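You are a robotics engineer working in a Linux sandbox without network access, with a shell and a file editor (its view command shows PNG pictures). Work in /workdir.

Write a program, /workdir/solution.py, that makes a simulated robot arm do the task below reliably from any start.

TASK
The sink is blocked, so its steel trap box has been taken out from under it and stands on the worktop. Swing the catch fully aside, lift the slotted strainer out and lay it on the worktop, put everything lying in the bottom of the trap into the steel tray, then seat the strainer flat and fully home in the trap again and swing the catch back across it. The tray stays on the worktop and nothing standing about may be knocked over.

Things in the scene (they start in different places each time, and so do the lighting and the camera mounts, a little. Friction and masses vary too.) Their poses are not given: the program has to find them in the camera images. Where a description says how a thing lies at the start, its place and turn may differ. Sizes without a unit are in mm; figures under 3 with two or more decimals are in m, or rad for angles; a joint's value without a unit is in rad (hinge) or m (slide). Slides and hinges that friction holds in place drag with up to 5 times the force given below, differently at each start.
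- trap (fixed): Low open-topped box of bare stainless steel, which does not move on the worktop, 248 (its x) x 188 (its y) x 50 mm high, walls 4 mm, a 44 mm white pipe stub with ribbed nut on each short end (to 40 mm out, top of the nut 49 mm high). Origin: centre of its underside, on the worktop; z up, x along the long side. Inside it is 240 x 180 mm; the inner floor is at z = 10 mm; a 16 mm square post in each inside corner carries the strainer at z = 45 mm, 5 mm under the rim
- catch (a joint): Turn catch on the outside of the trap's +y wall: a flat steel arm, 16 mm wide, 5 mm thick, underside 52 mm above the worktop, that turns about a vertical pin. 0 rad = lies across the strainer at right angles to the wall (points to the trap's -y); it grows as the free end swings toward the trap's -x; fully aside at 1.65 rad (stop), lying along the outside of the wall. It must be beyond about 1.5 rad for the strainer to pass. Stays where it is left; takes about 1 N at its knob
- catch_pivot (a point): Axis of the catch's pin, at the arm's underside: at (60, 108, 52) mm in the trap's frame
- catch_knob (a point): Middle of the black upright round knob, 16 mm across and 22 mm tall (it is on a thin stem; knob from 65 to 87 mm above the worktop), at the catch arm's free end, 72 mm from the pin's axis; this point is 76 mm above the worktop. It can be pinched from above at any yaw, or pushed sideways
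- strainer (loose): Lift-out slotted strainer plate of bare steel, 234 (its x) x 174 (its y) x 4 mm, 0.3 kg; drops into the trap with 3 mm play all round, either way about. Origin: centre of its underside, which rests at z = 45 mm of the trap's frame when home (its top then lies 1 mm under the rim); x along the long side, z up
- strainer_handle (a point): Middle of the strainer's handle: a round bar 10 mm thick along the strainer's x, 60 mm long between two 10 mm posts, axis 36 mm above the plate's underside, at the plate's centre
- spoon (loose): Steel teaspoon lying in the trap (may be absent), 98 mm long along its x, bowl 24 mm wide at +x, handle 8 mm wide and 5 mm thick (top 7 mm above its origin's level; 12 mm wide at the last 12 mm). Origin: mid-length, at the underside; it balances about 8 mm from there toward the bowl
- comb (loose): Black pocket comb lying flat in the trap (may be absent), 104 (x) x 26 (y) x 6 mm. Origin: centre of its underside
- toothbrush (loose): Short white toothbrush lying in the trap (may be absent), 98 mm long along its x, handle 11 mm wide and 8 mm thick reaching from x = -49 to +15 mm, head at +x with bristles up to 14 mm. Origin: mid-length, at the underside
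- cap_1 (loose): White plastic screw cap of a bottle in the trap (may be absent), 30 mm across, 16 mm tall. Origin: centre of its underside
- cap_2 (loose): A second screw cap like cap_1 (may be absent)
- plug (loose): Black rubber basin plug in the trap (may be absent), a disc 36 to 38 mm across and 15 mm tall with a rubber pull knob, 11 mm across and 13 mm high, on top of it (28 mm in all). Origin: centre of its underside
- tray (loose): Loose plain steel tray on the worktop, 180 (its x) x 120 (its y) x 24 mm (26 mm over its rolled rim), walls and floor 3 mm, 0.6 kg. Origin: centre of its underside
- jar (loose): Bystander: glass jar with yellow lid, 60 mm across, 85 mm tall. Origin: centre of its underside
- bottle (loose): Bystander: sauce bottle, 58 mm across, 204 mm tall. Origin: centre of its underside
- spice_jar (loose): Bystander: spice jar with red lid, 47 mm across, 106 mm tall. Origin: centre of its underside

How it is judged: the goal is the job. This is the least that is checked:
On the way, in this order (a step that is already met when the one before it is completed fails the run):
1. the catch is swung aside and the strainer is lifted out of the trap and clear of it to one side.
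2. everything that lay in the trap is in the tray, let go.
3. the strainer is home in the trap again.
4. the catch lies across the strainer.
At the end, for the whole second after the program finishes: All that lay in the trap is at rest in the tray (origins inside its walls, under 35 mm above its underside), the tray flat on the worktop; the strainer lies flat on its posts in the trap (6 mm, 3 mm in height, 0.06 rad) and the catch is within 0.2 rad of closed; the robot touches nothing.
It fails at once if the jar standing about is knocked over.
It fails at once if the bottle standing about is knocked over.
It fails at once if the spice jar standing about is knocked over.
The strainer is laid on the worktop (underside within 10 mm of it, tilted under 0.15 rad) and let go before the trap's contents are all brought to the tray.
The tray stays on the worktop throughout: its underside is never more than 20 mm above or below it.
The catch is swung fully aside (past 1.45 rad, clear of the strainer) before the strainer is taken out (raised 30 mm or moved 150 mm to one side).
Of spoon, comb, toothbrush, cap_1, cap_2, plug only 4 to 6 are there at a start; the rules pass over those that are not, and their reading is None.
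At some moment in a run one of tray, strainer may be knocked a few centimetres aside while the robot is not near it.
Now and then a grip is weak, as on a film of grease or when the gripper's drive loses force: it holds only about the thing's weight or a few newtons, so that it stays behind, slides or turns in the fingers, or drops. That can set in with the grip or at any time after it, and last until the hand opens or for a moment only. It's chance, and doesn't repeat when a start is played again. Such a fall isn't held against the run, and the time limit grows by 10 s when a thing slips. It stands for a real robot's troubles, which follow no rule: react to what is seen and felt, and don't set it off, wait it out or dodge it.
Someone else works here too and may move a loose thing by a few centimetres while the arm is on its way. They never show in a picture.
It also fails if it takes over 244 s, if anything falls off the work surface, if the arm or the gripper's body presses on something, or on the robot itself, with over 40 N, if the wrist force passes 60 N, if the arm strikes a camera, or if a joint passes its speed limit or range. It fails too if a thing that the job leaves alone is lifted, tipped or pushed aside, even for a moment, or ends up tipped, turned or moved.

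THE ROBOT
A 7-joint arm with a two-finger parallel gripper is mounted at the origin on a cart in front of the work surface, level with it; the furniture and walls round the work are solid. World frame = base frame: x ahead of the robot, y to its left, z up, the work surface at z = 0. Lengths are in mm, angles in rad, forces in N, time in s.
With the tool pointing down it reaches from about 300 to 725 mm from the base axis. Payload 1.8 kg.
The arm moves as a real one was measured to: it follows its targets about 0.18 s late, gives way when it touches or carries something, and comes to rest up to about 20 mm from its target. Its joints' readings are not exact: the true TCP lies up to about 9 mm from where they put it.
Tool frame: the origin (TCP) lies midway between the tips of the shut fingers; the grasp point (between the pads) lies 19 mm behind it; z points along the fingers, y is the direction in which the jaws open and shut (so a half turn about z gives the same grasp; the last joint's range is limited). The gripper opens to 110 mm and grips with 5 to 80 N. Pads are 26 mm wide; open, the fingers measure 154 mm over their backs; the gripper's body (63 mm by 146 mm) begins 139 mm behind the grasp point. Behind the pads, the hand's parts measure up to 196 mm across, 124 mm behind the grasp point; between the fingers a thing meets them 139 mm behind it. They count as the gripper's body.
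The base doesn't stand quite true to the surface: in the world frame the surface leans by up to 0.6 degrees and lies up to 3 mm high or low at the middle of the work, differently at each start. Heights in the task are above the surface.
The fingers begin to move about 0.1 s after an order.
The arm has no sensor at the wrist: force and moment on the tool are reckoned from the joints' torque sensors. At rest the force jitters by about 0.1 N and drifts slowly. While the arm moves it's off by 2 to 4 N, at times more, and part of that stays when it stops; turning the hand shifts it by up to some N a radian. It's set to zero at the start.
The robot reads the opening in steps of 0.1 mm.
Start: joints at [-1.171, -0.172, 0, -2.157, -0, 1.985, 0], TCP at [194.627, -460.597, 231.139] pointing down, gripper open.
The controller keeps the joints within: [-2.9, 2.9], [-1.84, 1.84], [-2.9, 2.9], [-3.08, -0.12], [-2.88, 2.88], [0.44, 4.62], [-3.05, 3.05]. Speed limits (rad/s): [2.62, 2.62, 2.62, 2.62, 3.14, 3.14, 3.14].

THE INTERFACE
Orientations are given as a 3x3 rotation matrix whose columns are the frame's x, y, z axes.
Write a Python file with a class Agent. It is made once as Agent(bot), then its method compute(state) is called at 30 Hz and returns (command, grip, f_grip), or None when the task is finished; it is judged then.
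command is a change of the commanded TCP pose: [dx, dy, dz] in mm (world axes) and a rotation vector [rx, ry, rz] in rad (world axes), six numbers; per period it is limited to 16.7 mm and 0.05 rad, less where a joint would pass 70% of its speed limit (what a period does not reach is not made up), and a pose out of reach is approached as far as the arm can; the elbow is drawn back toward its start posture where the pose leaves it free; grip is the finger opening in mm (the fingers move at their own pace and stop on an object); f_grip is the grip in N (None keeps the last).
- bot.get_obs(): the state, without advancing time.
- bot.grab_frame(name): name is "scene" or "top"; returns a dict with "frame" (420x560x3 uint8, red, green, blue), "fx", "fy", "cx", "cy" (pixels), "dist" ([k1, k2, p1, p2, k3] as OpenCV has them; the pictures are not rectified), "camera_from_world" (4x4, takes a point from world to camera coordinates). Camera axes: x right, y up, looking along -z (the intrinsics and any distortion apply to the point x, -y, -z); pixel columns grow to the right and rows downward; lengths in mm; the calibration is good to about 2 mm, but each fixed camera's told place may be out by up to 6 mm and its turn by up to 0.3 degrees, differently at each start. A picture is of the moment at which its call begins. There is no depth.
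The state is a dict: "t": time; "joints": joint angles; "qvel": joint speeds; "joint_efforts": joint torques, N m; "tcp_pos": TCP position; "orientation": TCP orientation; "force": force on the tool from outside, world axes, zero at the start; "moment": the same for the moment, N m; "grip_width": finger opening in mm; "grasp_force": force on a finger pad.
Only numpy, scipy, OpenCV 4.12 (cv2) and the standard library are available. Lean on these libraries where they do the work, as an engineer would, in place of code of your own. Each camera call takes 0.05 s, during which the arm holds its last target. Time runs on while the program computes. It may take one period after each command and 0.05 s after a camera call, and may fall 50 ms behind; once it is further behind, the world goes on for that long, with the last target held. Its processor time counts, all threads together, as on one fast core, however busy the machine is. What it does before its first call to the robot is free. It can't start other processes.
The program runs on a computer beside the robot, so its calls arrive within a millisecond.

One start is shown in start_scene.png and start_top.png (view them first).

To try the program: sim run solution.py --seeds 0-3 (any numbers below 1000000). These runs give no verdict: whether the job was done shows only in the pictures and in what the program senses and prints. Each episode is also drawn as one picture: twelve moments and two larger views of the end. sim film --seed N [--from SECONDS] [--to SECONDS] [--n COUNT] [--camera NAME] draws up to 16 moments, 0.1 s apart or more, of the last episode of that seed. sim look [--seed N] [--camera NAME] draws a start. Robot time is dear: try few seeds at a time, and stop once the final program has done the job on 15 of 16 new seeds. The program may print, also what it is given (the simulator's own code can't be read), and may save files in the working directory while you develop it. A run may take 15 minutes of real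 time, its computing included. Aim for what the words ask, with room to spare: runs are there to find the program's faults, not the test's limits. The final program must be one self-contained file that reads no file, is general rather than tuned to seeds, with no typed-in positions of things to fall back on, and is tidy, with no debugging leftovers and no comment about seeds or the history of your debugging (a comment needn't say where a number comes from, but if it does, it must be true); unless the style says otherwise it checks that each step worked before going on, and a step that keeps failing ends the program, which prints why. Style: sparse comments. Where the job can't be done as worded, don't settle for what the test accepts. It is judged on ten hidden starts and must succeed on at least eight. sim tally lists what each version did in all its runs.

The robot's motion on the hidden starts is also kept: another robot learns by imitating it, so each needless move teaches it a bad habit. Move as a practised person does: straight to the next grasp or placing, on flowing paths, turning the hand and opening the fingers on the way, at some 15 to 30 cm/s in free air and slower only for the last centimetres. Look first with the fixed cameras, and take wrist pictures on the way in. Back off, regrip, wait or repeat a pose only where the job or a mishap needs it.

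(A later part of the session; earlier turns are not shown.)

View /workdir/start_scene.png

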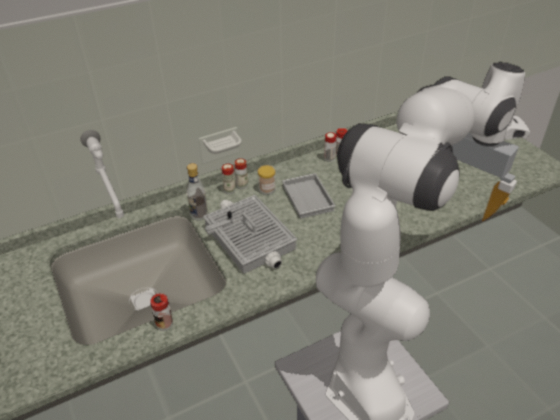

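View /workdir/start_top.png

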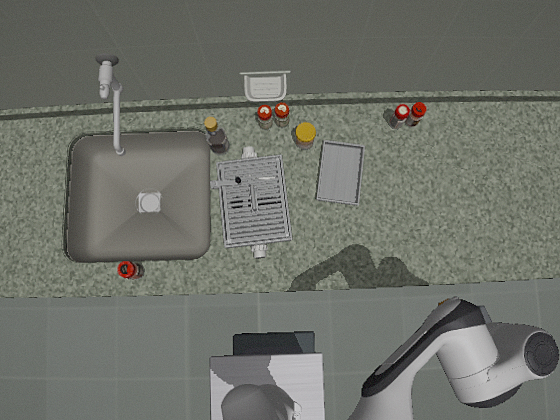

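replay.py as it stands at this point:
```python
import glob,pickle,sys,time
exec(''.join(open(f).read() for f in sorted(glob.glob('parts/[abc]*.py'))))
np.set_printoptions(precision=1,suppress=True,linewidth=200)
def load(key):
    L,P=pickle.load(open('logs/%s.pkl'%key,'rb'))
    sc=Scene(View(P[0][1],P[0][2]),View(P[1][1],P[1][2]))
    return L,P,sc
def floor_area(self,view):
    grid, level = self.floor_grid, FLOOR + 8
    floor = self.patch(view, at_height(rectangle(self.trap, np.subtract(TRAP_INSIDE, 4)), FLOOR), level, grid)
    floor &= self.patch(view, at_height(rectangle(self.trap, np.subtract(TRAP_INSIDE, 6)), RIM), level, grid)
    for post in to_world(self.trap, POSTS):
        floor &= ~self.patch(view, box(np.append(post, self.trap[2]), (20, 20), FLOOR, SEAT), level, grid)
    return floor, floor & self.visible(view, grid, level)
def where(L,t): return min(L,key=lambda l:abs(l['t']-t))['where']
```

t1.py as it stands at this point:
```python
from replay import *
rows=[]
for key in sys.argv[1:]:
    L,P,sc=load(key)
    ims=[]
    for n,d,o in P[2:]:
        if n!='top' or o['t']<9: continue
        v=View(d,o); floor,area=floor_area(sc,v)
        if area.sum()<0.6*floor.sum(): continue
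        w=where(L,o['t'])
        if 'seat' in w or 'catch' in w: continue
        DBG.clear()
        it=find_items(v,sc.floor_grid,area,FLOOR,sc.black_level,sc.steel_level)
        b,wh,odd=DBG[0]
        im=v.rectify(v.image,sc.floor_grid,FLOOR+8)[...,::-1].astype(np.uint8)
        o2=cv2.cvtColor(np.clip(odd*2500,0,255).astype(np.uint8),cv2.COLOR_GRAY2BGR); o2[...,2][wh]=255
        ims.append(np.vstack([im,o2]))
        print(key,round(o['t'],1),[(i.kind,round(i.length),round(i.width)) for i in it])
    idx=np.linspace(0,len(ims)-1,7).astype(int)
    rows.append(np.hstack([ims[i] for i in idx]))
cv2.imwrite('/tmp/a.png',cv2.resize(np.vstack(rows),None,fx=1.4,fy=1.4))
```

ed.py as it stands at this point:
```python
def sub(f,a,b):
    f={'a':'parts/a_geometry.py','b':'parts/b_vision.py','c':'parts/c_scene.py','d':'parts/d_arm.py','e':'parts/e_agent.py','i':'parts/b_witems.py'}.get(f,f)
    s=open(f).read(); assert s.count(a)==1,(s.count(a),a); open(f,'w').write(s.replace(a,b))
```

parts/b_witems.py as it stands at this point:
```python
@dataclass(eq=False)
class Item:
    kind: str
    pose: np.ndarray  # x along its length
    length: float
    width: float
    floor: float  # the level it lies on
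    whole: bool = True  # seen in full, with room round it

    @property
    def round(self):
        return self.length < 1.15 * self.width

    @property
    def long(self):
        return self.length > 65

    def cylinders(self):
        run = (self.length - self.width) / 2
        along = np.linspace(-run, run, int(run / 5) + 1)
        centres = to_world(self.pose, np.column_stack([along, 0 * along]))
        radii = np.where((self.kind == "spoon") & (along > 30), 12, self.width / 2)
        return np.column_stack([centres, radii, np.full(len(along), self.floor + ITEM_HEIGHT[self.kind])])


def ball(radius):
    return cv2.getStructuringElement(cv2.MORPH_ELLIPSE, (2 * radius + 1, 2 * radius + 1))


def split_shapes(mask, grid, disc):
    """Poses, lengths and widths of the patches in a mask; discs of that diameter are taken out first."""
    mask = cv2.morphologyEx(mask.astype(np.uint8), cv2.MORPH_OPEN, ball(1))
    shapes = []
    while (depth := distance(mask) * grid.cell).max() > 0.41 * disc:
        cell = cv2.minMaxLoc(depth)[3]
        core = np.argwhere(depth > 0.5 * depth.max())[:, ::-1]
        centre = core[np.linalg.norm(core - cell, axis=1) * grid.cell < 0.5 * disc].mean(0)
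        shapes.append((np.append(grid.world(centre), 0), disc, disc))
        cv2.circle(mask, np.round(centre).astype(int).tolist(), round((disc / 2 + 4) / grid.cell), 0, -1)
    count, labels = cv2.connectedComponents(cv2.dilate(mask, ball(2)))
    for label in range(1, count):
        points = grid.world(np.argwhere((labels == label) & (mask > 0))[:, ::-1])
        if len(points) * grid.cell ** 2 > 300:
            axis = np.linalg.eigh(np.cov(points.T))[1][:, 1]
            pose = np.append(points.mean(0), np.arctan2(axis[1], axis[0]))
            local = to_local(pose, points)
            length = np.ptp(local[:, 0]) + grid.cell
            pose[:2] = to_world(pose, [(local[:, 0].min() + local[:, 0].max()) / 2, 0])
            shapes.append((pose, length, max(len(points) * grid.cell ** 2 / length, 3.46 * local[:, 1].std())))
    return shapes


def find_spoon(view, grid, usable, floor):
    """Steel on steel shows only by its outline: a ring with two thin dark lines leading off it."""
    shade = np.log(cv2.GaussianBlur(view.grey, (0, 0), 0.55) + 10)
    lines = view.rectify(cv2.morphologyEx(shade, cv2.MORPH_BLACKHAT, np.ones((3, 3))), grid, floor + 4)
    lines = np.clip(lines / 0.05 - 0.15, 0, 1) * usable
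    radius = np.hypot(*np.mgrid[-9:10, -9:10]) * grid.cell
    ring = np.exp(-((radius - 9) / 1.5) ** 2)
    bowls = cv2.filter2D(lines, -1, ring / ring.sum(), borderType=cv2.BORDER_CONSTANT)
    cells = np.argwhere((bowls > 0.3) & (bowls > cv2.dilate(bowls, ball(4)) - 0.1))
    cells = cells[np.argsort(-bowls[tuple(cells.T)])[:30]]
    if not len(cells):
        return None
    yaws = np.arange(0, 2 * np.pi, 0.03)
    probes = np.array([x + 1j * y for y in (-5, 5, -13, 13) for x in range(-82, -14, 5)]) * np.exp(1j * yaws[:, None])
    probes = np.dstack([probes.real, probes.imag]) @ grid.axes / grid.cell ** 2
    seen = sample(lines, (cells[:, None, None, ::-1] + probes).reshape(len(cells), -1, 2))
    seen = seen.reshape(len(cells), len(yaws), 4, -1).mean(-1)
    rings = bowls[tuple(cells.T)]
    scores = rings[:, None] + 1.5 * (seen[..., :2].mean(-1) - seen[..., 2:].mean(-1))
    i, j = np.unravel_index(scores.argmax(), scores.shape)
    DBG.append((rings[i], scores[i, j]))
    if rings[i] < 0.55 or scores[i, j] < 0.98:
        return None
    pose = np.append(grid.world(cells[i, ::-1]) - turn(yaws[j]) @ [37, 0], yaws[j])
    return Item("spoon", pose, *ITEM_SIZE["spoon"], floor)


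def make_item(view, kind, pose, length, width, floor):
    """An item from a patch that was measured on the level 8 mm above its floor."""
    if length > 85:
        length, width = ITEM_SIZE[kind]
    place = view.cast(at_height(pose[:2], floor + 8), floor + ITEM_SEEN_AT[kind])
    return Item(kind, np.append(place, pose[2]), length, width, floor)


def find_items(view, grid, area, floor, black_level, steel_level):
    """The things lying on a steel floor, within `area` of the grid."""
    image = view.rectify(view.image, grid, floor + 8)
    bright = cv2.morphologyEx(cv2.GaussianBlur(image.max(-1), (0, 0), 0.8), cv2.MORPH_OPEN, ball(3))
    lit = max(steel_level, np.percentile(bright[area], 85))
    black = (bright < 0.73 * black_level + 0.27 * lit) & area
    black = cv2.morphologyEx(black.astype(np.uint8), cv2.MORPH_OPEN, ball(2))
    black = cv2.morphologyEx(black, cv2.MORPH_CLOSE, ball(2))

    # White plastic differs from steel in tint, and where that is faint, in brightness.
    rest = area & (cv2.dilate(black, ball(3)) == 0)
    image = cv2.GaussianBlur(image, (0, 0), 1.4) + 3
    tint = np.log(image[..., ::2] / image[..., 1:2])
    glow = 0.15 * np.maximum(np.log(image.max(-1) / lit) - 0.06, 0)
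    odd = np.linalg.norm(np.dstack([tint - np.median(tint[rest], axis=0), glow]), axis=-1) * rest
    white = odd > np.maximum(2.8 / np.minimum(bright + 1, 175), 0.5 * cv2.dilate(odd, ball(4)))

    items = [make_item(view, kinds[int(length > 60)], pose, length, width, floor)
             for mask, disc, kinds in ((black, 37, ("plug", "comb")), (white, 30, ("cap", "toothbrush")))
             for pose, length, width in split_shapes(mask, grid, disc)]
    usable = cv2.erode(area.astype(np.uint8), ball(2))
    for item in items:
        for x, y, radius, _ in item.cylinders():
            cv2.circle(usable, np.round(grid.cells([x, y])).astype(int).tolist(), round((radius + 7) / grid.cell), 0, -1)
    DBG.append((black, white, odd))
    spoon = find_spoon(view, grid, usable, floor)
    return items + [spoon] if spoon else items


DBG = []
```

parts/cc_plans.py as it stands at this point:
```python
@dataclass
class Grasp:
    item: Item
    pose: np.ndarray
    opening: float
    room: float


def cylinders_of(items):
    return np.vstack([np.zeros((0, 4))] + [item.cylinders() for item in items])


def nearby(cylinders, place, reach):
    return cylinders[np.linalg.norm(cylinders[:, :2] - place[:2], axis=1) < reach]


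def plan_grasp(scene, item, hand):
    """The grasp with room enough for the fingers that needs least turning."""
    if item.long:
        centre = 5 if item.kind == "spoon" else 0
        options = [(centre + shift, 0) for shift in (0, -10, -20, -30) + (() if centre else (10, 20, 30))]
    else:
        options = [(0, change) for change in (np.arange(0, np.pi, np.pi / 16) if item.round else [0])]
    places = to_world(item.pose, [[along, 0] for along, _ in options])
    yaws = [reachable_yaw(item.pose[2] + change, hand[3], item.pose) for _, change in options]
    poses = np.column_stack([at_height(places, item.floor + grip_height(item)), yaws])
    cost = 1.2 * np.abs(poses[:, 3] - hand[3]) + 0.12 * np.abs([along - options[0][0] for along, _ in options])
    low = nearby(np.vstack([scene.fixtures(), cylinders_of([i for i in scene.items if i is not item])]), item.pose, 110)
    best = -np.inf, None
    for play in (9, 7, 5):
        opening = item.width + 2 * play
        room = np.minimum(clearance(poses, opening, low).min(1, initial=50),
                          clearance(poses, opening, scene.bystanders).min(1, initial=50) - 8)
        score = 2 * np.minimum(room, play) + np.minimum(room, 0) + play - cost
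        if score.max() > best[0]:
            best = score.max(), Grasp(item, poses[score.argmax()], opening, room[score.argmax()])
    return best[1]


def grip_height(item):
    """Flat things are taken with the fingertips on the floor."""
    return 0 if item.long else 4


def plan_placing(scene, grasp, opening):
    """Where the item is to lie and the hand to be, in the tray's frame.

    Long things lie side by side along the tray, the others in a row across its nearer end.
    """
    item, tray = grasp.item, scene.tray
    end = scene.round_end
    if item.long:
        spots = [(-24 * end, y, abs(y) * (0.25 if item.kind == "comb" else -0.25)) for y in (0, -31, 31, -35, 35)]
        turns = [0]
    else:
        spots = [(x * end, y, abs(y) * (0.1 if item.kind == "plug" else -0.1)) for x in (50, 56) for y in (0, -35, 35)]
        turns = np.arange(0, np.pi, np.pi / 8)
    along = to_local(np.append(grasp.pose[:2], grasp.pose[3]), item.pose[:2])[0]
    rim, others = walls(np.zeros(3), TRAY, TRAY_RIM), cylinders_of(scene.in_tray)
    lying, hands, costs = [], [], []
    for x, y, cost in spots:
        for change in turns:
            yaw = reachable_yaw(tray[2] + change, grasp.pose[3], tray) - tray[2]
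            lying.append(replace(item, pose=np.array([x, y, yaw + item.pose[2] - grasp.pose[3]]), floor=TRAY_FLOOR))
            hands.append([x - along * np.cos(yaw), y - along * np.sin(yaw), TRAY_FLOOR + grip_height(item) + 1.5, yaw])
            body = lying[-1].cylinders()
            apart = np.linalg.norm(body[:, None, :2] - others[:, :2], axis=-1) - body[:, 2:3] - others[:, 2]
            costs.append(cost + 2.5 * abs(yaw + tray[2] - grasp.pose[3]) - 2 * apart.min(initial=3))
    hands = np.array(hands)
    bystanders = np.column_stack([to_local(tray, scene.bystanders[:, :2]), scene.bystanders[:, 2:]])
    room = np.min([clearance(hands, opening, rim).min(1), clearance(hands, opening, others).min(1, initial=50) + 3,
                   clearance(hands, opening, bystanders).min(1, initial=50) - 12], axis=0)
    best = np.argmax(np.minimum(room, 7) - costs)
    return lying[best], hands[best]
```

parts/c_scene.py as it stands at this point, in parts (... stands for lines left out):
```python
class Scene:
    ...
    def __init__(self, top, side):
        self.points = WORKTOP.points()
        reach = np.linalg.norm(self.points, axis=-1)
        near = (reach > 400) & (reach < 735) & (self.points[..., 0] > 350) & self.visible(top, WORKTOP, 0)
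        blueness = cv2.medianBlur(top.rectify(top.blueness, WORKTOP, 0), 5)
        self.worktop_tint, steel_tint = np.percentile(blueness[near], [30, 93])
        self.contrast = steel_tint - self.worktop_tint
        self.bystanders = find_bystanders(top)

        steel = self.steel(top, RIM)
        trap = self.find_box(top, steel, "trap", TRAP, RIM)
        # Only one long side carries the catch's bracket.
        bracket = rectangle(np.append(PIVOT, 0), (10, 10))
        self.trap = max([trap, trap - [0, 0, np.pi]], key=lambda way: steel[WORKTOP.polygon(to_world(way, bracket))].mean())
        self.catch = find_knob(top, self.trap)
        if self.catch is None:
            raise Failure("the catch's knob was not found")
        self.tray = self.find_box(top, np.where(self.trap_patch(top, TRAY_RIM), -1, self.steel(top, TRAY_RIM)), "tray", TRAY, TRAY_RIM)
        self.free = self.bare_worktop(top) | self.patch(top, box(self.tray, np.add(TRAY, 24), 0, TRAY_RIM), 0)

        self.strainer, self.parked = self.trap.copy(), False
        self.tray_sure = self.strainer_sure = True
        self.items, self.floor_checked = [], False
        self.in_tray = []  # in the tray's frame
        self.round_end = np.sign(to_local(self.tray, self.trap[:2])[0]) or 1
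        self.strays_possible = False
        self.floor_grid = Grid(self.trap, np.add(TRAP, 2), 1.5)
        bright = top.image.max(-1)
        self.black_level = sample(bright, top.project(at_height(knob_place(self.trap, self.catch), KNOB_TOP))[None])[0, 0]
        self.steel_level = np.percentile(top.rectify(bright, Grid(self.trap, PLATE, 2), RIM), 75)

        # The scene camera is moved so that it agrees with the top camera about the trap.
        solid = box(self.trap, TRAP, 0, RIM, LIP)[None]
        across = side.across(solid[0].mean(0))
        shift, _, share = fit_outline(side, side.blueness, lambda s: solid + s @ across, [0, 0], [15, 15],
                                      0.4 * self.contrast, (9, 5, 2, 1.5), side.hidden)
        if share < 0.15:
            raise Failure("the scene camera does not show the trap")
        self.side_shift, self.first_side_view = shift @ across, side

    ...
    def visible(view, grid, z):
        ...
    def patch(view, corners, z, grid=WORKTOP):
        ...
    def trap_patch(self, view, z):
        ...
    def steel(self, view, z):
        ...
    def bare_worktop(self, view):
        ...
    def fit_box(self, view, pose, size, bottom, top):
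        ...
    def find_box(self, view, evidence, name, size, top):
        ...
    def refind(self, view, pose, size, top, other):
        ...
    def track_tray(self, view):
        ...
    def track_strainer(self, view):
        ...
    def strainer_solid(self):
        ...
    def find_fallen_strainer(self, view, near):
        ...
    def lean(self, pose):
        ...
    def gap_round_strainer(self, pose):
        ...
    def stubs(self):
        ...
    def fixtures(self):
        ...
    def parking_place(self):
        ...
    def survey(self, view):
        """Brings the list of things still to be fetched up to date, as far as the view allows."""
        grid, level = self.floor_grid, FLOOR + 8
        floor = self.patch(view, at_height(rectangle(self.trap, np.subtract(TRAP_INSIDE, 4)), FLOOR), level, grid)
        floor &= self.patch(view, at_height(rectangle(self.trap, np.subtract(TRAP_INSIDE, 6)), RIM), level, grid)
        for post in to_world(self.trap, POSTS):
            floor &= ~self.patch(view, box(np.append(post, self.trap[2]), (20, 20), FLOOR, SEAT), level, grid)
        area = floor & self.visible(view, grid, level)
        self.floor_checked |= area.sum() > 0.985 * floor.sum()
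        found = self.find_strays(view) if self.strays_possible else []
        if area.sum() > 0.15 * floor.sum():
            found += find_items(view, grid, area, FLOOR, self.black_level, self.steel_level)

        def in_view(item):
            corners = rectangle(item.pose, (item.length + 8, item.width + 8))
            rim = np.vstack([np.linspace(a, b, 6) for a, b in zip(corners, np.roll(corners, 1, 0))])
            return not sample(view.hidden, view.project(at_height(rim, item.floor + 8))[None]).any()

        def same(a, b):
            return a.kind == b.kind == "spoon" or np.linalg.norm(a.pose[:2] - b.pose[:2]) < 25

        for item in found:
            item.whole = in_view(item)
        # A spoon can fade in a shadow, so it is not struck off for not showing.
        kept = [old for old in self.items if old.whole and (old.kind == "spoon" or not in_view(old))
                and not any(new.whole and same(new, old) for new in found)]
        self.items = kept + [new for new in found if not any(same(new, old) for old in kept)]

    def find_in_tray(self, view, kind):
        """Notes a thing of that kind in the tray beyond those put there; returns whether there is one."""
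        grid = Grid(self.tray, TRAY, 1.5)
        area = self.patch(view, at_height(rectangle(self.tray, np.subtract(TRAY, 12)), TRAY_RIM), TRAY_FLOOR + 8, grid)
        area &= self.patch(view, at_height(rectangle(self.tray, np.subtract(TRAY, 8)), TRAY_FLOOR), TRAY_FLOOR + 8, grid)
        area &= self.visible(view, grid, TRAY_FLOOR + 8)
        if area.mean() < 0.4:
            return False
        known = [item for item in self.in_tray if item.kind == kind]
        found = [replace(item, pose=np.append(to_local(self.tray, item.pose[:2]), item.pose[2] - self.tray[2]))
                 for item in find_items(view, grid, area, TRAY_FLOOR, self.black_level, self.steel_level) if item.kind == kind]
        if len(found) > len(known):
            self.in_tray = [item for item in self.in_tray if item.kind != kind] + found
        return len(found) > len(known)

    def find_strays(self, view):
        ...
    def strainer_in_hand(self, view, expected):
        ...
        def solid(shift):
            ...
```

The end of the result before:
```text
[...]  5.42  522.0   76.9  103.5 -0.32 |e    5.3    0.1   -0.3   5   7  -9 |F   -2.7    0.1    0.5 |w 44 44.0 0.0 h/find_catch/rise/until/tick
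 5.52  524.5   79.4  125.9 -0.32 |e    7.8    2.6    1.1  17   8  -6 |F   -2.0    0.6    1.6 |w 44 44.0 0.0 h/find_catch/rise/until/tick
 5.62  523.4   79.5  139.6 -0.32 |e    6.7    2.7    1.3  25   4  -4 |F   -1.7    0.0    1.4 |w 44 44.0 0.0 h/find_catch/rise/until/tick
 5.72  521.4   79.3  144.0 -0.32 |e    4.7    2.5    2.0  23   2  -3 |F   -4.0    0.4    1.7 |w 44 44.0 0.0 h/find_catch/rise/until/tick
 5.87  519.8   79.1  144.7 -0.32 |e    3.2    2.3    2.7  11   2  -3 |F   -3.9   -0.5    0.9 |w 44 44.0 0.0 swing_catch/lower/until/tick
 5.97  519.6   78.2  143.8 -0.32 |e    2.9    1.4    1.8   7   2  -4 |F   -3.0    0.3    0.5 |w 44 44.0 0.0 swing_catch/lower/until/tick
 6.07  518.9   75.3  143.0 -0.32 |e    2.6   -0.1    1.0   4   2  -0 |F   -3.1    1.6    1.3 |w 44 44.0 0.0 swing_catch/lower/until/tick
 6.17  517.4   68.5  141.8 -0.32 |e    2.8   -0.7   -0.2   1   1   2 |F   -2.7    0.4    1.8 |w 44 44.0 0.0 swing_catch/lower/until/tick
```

```bash
cd /workdir; cat > t7.py <<'E'
from replay import *
rows=[]
for key in sys.argv[1:]:
    L,P,sc=load(key); ims=[]
    for i,(n,d,o) in enumerate(P[2:],2):
        if n=='scene' and P[i-1][0]=='top' and o['t']-P[i-1][2]['t']<0.06 and o['t']>8:
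            s=View(d,o); s.eye=s.eye-sc.side_shift
            g=sc.floor_grid; floor,area=floor_area(sc,s)
            im=s.rectify(s.image,g,FLOOR+8); sm=cv2.GaussianBlur(im,(0,0),1.4)+3
            rest=area&(sm.max(-1)>100)
            tint=np.log(sm[...,::2]/sm[...,1:2]); tint-=np.median(tint[rest],axis=0)
            sh=np.log(sm.mean(-1)); lit=np.percentile(sh[area],85)
            top=cv2.morphologyEx(sh,cv2.MORPH_TOPHAT,ball(15))
            f=lambda a:cv2.cvtColor(np.clip(a*area,0,255).astype(np.uint8),cv2.COLOR_GRAY2BGR)
            ims.append(np.hstack([im[...,::-1].astype(np.uint8),f(128+tint[...,0]*2000),f(128+tint[...,1]*2000),f(128+(sh-lit)*1000),f(np.minimum(top,sh-lit+0.02)*2000)]))
    rows+=ims[:3]
cv2.imwrite('/tmp/a.png',cv2.resize(np.vstack(rows),None,fx=1.6,fy=1.6))
E
python t7.py 198313 189518 197806
```

View /tmp/a.png

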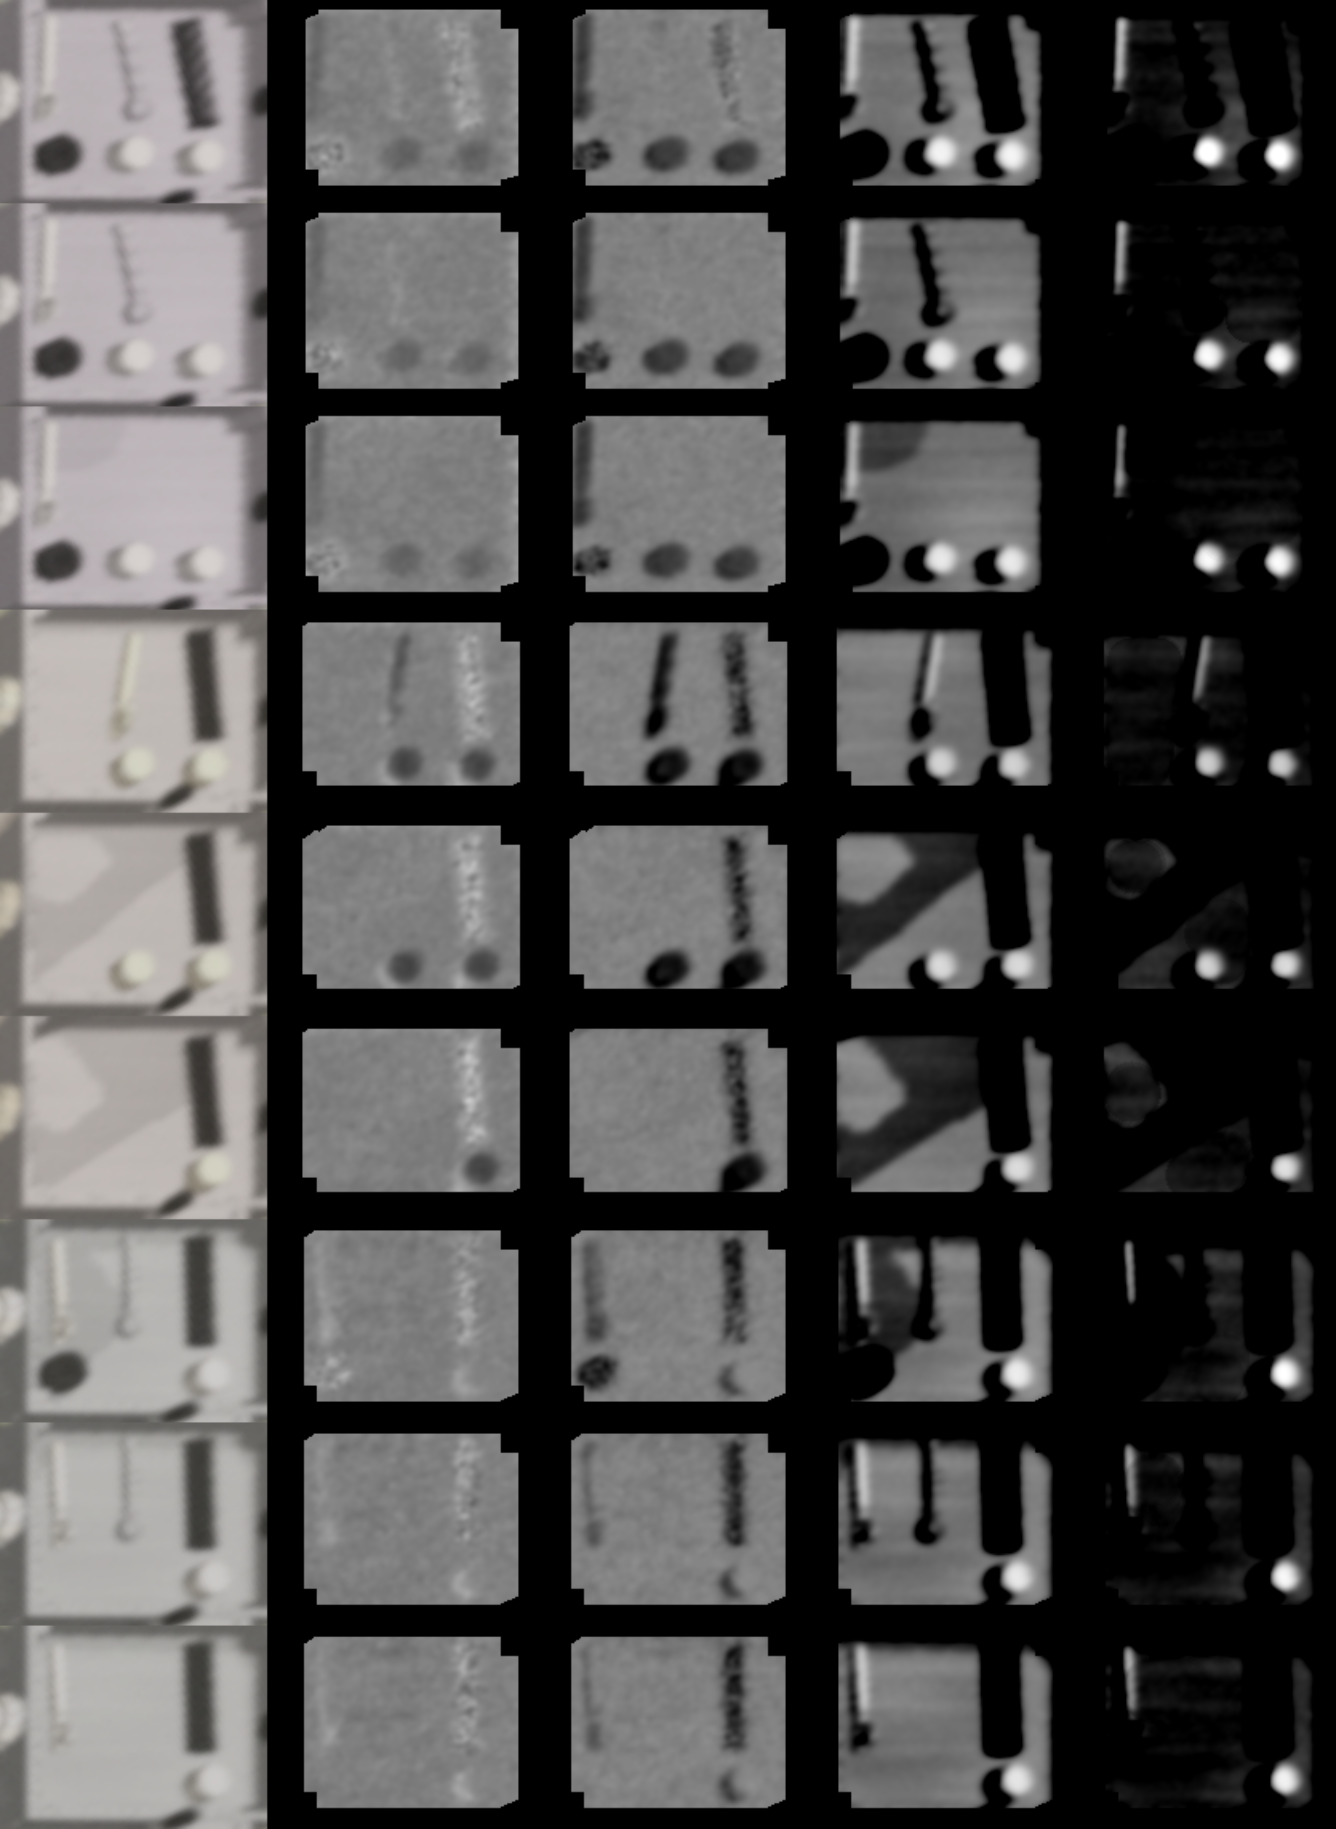

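```bash
cd /workdir; python - <<'E'
s=open('parts/b_witems.py').read()
a=s.index('def find_spoon'); 
s=s[:a]+'''def ring(grid, radius, weight=1):
    """A kernel that averages over a circle."""
    kernel = np.exp(-((np.hypot(*np.mgrid[-13:14, -13:14]) * grid.cell - radius) / 1.5) ** 2) * weight
    return kernel / kernel.sum()


def find_spoon(lines, grid, floor, least_ring):
    """Steel on steel shows only by its outline: a ring with two thin dark lines leading off it."""
    bowls = cv2.filter2D(lines, -1, ring(grid, 9), borderType=cv2.BORDER_CONSTANT)
    cells = np.argwhere((bowls > 0.3) & (bowls > cv2.dilate(bowls, ball(4)) - 0.1))
    cells = cells[np.argsort(-bowls[tuple(cells.T)])[:30]]
    if not len(cells):
        return []
    yaws = np.arange(0, 2 * np.pi, 0.03)
    probes = np.array([x + 1j * y for y in (-5, 5, -13, 13) for x in range(-82, -14, 5)]) * np.exp(1j * yaws[:, None])
    probes = np.dstack([probes.real, probes.imag]) @ grid.axes / grid.cell ** 2
    seen = sample(lines, (cells[:, None, None, ::-1] + probes).reshape(len(cells), -1, 2))
    seen = seen.reshape(len(cells), len(yaws), 4, -1).mean(-1)
    rings = bowls[tuple(cells.T)]
    scores = rings[:, None] + 1.5 * (seen[..., :2].mean(-1) - seen[..., 2:].mean(-1))
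    i, j = np.unravel_index(scores.argmax(), scores.shape)
    DBG.append(('spoon', rings[i], scores[i, j]))
    if rings[i] < least_ring or scores[i, j] < 0.98:
        return []
    pose = np.append(grid.world(cells[i, ::-1]) - turn(yaws[j]) @ [37, 0], yaws[j])
    return [Item("spoon", pose, *ITEM_SIZE["spoon"], floor)]


def find_crescents(lines, grid, floor, eye):
    """In glare a cap shows only by the side it turns to the camera: a dark crescent."""
    bearings = np.arctan2(*np.mgrid[-13:14, -13:14]) - np.arctan2(*(grid.cells(eye[:2]) - np.divide(grid.shape[::-1], 2))[::-1])
    thick = cv2.dilate(lines, ball(1))
    arcs = [cv2.filter2D(thick, -1, ring(grid, 15.5, np.cos(bearings - side) > 0.87), borderType=cv2.BORDER_CONSTANT)
            for side in (-1, 0, 1)]
    score = (np.min(arcs, axis=0) + np.mean(arcs, axis=0)) / 2 - cv2.filter2D(lines, -1, ring(grid, 7))
    caps = []
    while True:
        DBG.append(('cap', score.max()))
        if score.max() < 0.55: break
        cell = cv2.minMaxLoc(score)[3]
        caps.append(Item("cap", np.append(grid.world(cell), 0), *ITEM_SIZE["cap"], floor))
        cv2.circle(score, cell, round(24 / grid.cell), 0, -1)
    return caps


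def make_item(view, kind, pose, length, width, floor):
    """An item from a patch that was measured on the level 8 mm above its floor."""
    if length > 85:
        length, width = ITEM_SIZE[kind]
    place = view.cast(at_height(pose[:2], floor + 8), floor + ITEM_SEEN_AT[kind])
    return Item(kind, np.append(place, pose[2]), length, width, floor)


def find_items(view, grid, area, floor, levels):
    """The things lying on a steel floor, within `area` of the grid."""
    image = view.rectify(view.image, grid, floor + 8)
    bright = cv2.morphologyEx(cv2.GaussianBlur(image.max(-1), (0, 0), 0.8), cv2.MORPH_OPEN, ball(3))
    lit = max(levels.steel.max(), np.percentile(bright[area], 85))
    black = (bright < 0.73 * levels.black + 0.27 * lit) & area
    black = cv2.morphologyEx(black.astype(np.uint8), cv2.MORPH_OPEN, ball(2))
    black = cv2.morphologyEx(black, cv2.MORPH_CLOSE, ball(2))

    # White plastic differs from steel in tint, unless the camera is dazzled, and in brightness.
    rest = area & (cv2.dilate(black, ball(3)) == 0)
    smooth = cv2.GaussianBlur(image, (0, 0), 1.4)
    tint = np.log((smooth[..., ::2] + 3) / (smooth[..., 1:2] + 3))
    sound = rest & ((smooth / levels.white).max(-1) < 0.97)
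    odd = np.linalg.norm(tint - np.median(tint[sound], axis=0), axis=-1) * sound if sound.mean() > 0.1 else 0 * bright
    shade = np.log(smooth.mean(-1) + 3)
    glow = np.minimum(cv2.morphologyEx(shade, cv2.MORPH_TOPHAT, np.ones((27, 27))),
                      shade + 0.015 - max(np.log(levels.steel.mean() + 3), np.percentile(shade[area], 85)))
    odd = np.maximum(odd, 0.4 * glow * rest)
    white = odd > np.maximum(2.8 / np.minimum(bright + 1, 175), 0.5 * cv2.dilate(odd, ball(4)))
    items = [make_item(view, kinds[int(length > 60)], pose, length, width, floor)
             for mask, disc, kinds in ((black, 37, ("plug", "comb")), (white, 30, ("cap", "toothbrush")))
             for pose, length, width in split_shapes(mask, grid, disc)]

    def unclaimed():
        usable = cv2.erode(area.astype(np.uint8), ball(2))
        for x, y, radius, _ in cylinders_of(items):
            cv2.circle(usable, np.round(grid.cells([x, y])).astype(int).tolist(), round((radius + 7) / grid.cell), 0, -1)
        return usable

    shade = np.log(cv2.GaussianBlur(view.grey, (0, 0), 0.55) + 10)
    lines = view.rectify(cv2.morphologyEx(shade, cv2.MORPH_BLACKHAT, np.ones((3, 3))), grid, floor + 4)
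    lines = np.clip(lines / 0.05 - 0.15, 0, 1)
    glare = cv2.morphologyEx((smooth / levels.white).max(-1), cv2.MORPH_CLOSE, ball(5)) > 0.9
    DBG.append(('m', black, white, odd, lines*unclaimed(), glare))
    if ALLCAP: find_crescents(lines * glare * cv2.erode(rest.astype(np.uint8), ball(2)), grid, floor, view.eye); DBG.append(('--',))
    items += find_crescents(lines * glare * unclaimed(), grid, floor, view.eye)
    items += find_spoon(lines * unclaimed(), grid, floor, 0.7 if glare[area].mean() > 0.3 else 0.55)
    outlined = cv2.morphologyEx((lines * glare * unclaimed() > 0.3).astype(np.uint8), cv2.MORPH_CLOSE, ball(5))
    DBG.append(('o', outlined))
    return items + [make_item(view, "toothbrush", pose, length, width, floor)
                    for pose, length, width in split_shapes(outlined, grid, 99) if 60 < length < 115 and width < 22]


DBG = []; ALLCAP = False
'''
s=s.replace('''@dataclass(eq=False)
class Item:''','''@dataclass
class Levels:
    """How bright black rubber, lit steel and the brightest white are in the top camera."""
    black: float
    steel: np.ndarray
    white: np.ndarray


@dataclass(eq=False)
class Item:''')
s=s.replace('''def ball(radius):''','''def cylinders_of(items):
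    return np.vstack([np.zeros((0, 4))] + [item.cylinders() for item in items])


def ball(radius):''')
open('parts/b_witems.py','w').write(s)
from ed import sub
sub('parts/cc_plans.py','''def cylinders_of(items):
    return np.vstack([np.zeros((0, 4))] + [item.cylinders() for item in items])


''','')
sub('c','''        bright = top.image.max(-1)
        self.black_level = sample(bright, top.project(at_height(knob_place(self.trap, self.catch), KNOB_TOP))[None])[0, 0]
        self.steel_level = np.percentile(top.rectify(bright, Grid(self.trap, PLATE, 2), RIM), 75)
''','''        knob = top.project(at_height(knob_place(self.trap, self.catch), KNOB_TOP))
        self.levels = Levels(sample(top.image, knob[None]).max(),
                             np.percentile(top.rectify(top.image, Grid(self.trap, PLATE, 2), RIM), 75, axis=(0, 1)),
                             np.percentile(cv2.GaussianBlur(top.image, (3, 3), 0), 99.9, axis=(0, 1)))
''')
s=open('parts/c_scene.py').read().replace('self.black_level, self.steel_level','self.levels').replace('self.black_level','self.levels.black'); open('parts/c_scene.py','w').write(s)
E
cat > t1.py <<'E'
import replay
from replay import *
replay.ALLCAP=True
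rows=[]
for key in sys.argv[1:]:
    L,P,sc=load(key)
    ims=[];last=None
    print(key,sc.levels)
    for n,d,o in P[2:]:
        if n!='top' or o['t']<9: continue
        v=View(d,o); floor,area=floor_area(sc,v)
        if area.sum()<0.6*floor.sum(): continue
        w=where(L,o['t'])
        if 'seat' in w or 'catch' in w or 'lay' in w or 'lose' in w: continue
        DBG.clear()
        it=find_items(v,sc.floor_grid,area,FLOOR,sc.levels)
        _,b,wh,odd,lines,glare=DBG[0]
        im=v.rectify(v.image,sc.floor_grid,FLOOR+8)[...,::-1].astype(np.uint8).copy()
        for x,y,r,_ in cylinders_of(it): cv2.circle(im,np.round(sc.floor_grid.cells([x,y])).astype(int).tolist(),1,(0,0,255),-1)
        o2=np.dstack([lines*255,lines*glare*255,wh*255+DBG[-1][1]*100]).clip(0,255).astype(np.uint8)
        ims.append(np.vstack([im,o2]))
        print('  ',round(o['t'],1),' '.join('%s%d/%d'%(i.kind,i.length,i.width) for i in it),'|',' '.join(x[0]+','.join('%.2f'%y for y in x[1:]) for x in DBG[1:-1]))
    idx=np.linspace(0,len(ims)-1,7).astype(int) if len(ims)<12 else range(7)
    rows.append(np.hstack([ims[i] for i in idx]))
cv2.imwrite('/tmp/a.png',cv2.resize(np.vstack(rows),None,fx=1.5,fy=1.5))
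E
python t1.py 192640 198313 189518 197806
```

View /tmp/a.png

```text
192640 Levels(black=np.float32(48.523438), steel=array([187.4, 180.5, 187.1], dtype=float32), white=array([193. , 191.9, 197.1], dtype=float32))
   15.9 comb104/26 cap30/30 cap30/30 | cap1.00 cap1.00 cap0.18 -- cap1.00 cap1.00 cap0.18
   22.0 comb104/26 cap29/23 | cap1.00 cap0.15 -- cap0.19
   28.1 comb104/26 | cap0.15 -- cap0.15
   33.6  | cap0.20 -- cap0.20
   39.0  | cap0.19 -- cap0.19
   43.5  | cap0.22 -- cap0.22
   48.1  | cap0.17 -- cap0.17
   52.3  | cap0.17 -- cap0.17
   56.8  | cap0.18 -- cap0.18
198313 Levels(black=np.float32(66.708984), steel=array([172.9, 170.9, 173.6], dtype=float32), white=array([174.8, 173.2, 175.2], dtype=float32))
   17.1 plug37/37 cap46/17 toothbrush98/11 cap30/30 cap30/30 cap30/30 | cap1.00 cap1.00 cap0.64 cap0.59 cap0.53 -- cap1.00 cap1.00 cap0.64 cap0.53 spoon0.65,1.01
   21.5 plug37/37 cap30/30 cap30/30 | cap1.00 cap1.00 cap0.37 -- cap1.00 cap1.00 cap0.37 spoon0.56,0.63
   26.4 toothbrush98/11 cap30/30 cap30/30 cap30/30 | cap1.00 cap1.00 cap0.62 cap0.54 -- cap1.00 cap1.00 cap0.62 cap0.54 spoon0.51,0.89
   31.0 cap30/30 cap30/30 | cap1.00 cap1.00 cap0.15 -- cap1.00 cap1.00 cap0.15
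   36.1 cap30/30 cap30/30 | cap1.00 cap1.00 cap0.15 -- cap1.00 cap1.00 cap0.15
   41.4 cap30/30 cap30/30 | cap1.00 cap1.00 cap0.15 -- cap1.00 cap1.00 cap0.15
   46.6 cap30/30 cap30/30 | cap1.00 cap1.00 cap0.14 -- cap1.00 cap1.00 cap0.14
   51.8 cap30/30 cap30/30 | cap1.00 cap1.00 cap0.14 -- cap1.00 cap1.00 cap0.14
   57.0 cap30/30 cap30/30 | cap1.00 cap0.99 cap0.15 -- cap1.00 cap0.99 cap0.15
189518 Levels(black=np.float32(59.195312), steel=array([194.3, 198.7, 205. ], dtype=float32), white=array([195.6, 200.1, 207.2], dtype=float32))
   16.0 comb104/26 toothbrush67/14 cap30/30 cap30/30 cap30/30 cap30/30 cap30/30 | cap1.00 cap0.99 cap0.72 cap0.62 cap0.55 cap0.35 -- cap1.00 cap0.99 cap0.72 cap0.62 cap0.55 cap0.35
   20.7 comb104/26 toothbrush98/11 toothbrush73/27 cap30/30 cap30/30 cap30/30 | cap1.00 cap1.00 cap0.66 cap0.63 cap0.52 -- cap1.00 cap1.00 cap0.66 cap0.52 spoon0.50,0.88
   25.3 comb104/26 toothbrush98/11 cap42/16 cap30/30 cap30/30 cap30/30 cap30/30 | cap1.00 cap1.00 cap0.61 cap0.58 cap0.53 -- cap1.00 cap1.00 cap0.58 cap0.58 cap0.53 spoon0.59,0.69
   31.5 comb104/26 toothbrush98/11 toothbrush98/11 cap30/30 | cap1.00 cap1.00 cap0.35 -- cap1.00 cap0.37 spoon0.49,0.65
   36.3 comb104/26 cap36/25 cap30/30 cap30/30 | cap1.00 cap1.00 cap0.35 -- cap1.00 cap1.00 cap0.35
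   41.2 comb104/26 toothbrush98/11 toothbrush98/11 cap30/30 | cap1.00 cap0.34 -- cap0.69 cap0.34
   46.0 comb104/26 cap30/30 | cap1.00 cap0.34 -- cap1.00 cap0.34
   51.3 comb104/26 cap30/30 | cap1.00 cap0.35 -- cap1.00 cap0.35
   56.4 comb104/26 cap30/30 | cap1.00 cap0.34 -- cap1.00 cap0.34
   61.6 comb104/26 cap30/30 | cap1.00 cap0.35 -- cap1.00 cap0.35
   66.8 comb104/26 cap30/30 | cap1.00 cap0.34 -- cap1.00 cap0.34
197806 Levels(black=np.float32(57.674805), steel=array([197.3, 197.6, 201.6], dtype=float32), white=array([199.3, 199.4, 203.3], dtype=float32))
   15.5 comb104/26 cap30/30 cap30/30 cap30/30 cap30/30 spoon98/9 toothbrush64/14 | cap1.00 cap0.67 cap0.58 cap0.57 cap0.54 -- cap1.00 cap0.67 cap0.58 cap0.57 cap0.54 spoon0.98,1.19
   21.3 comb104/26 cap30/30 cap30/30 cap30/30 | cap1.00 cap0.59 cap0.57 cap0.47 -- cap1.00 cap0.59 cap0.57 cap0.47 spoon0.54,0.63
   27.2 cap30/30 cap30/30 | cap1.00 cap0.55 cap0.55 -- cap1.00 cap0.55 cap0.55 spoon0.54,1.13
   33.1 cap30/30 | cap1.00 cap0.17 -- cap1.00 cap0.17
   33.8 cap30/30 | cap1.00 cap0.16 -- cap1.00 cap0.16
   35.8 cap30/30 | cap1.00 cap0.17 -- cap1.00 cap0.17
```

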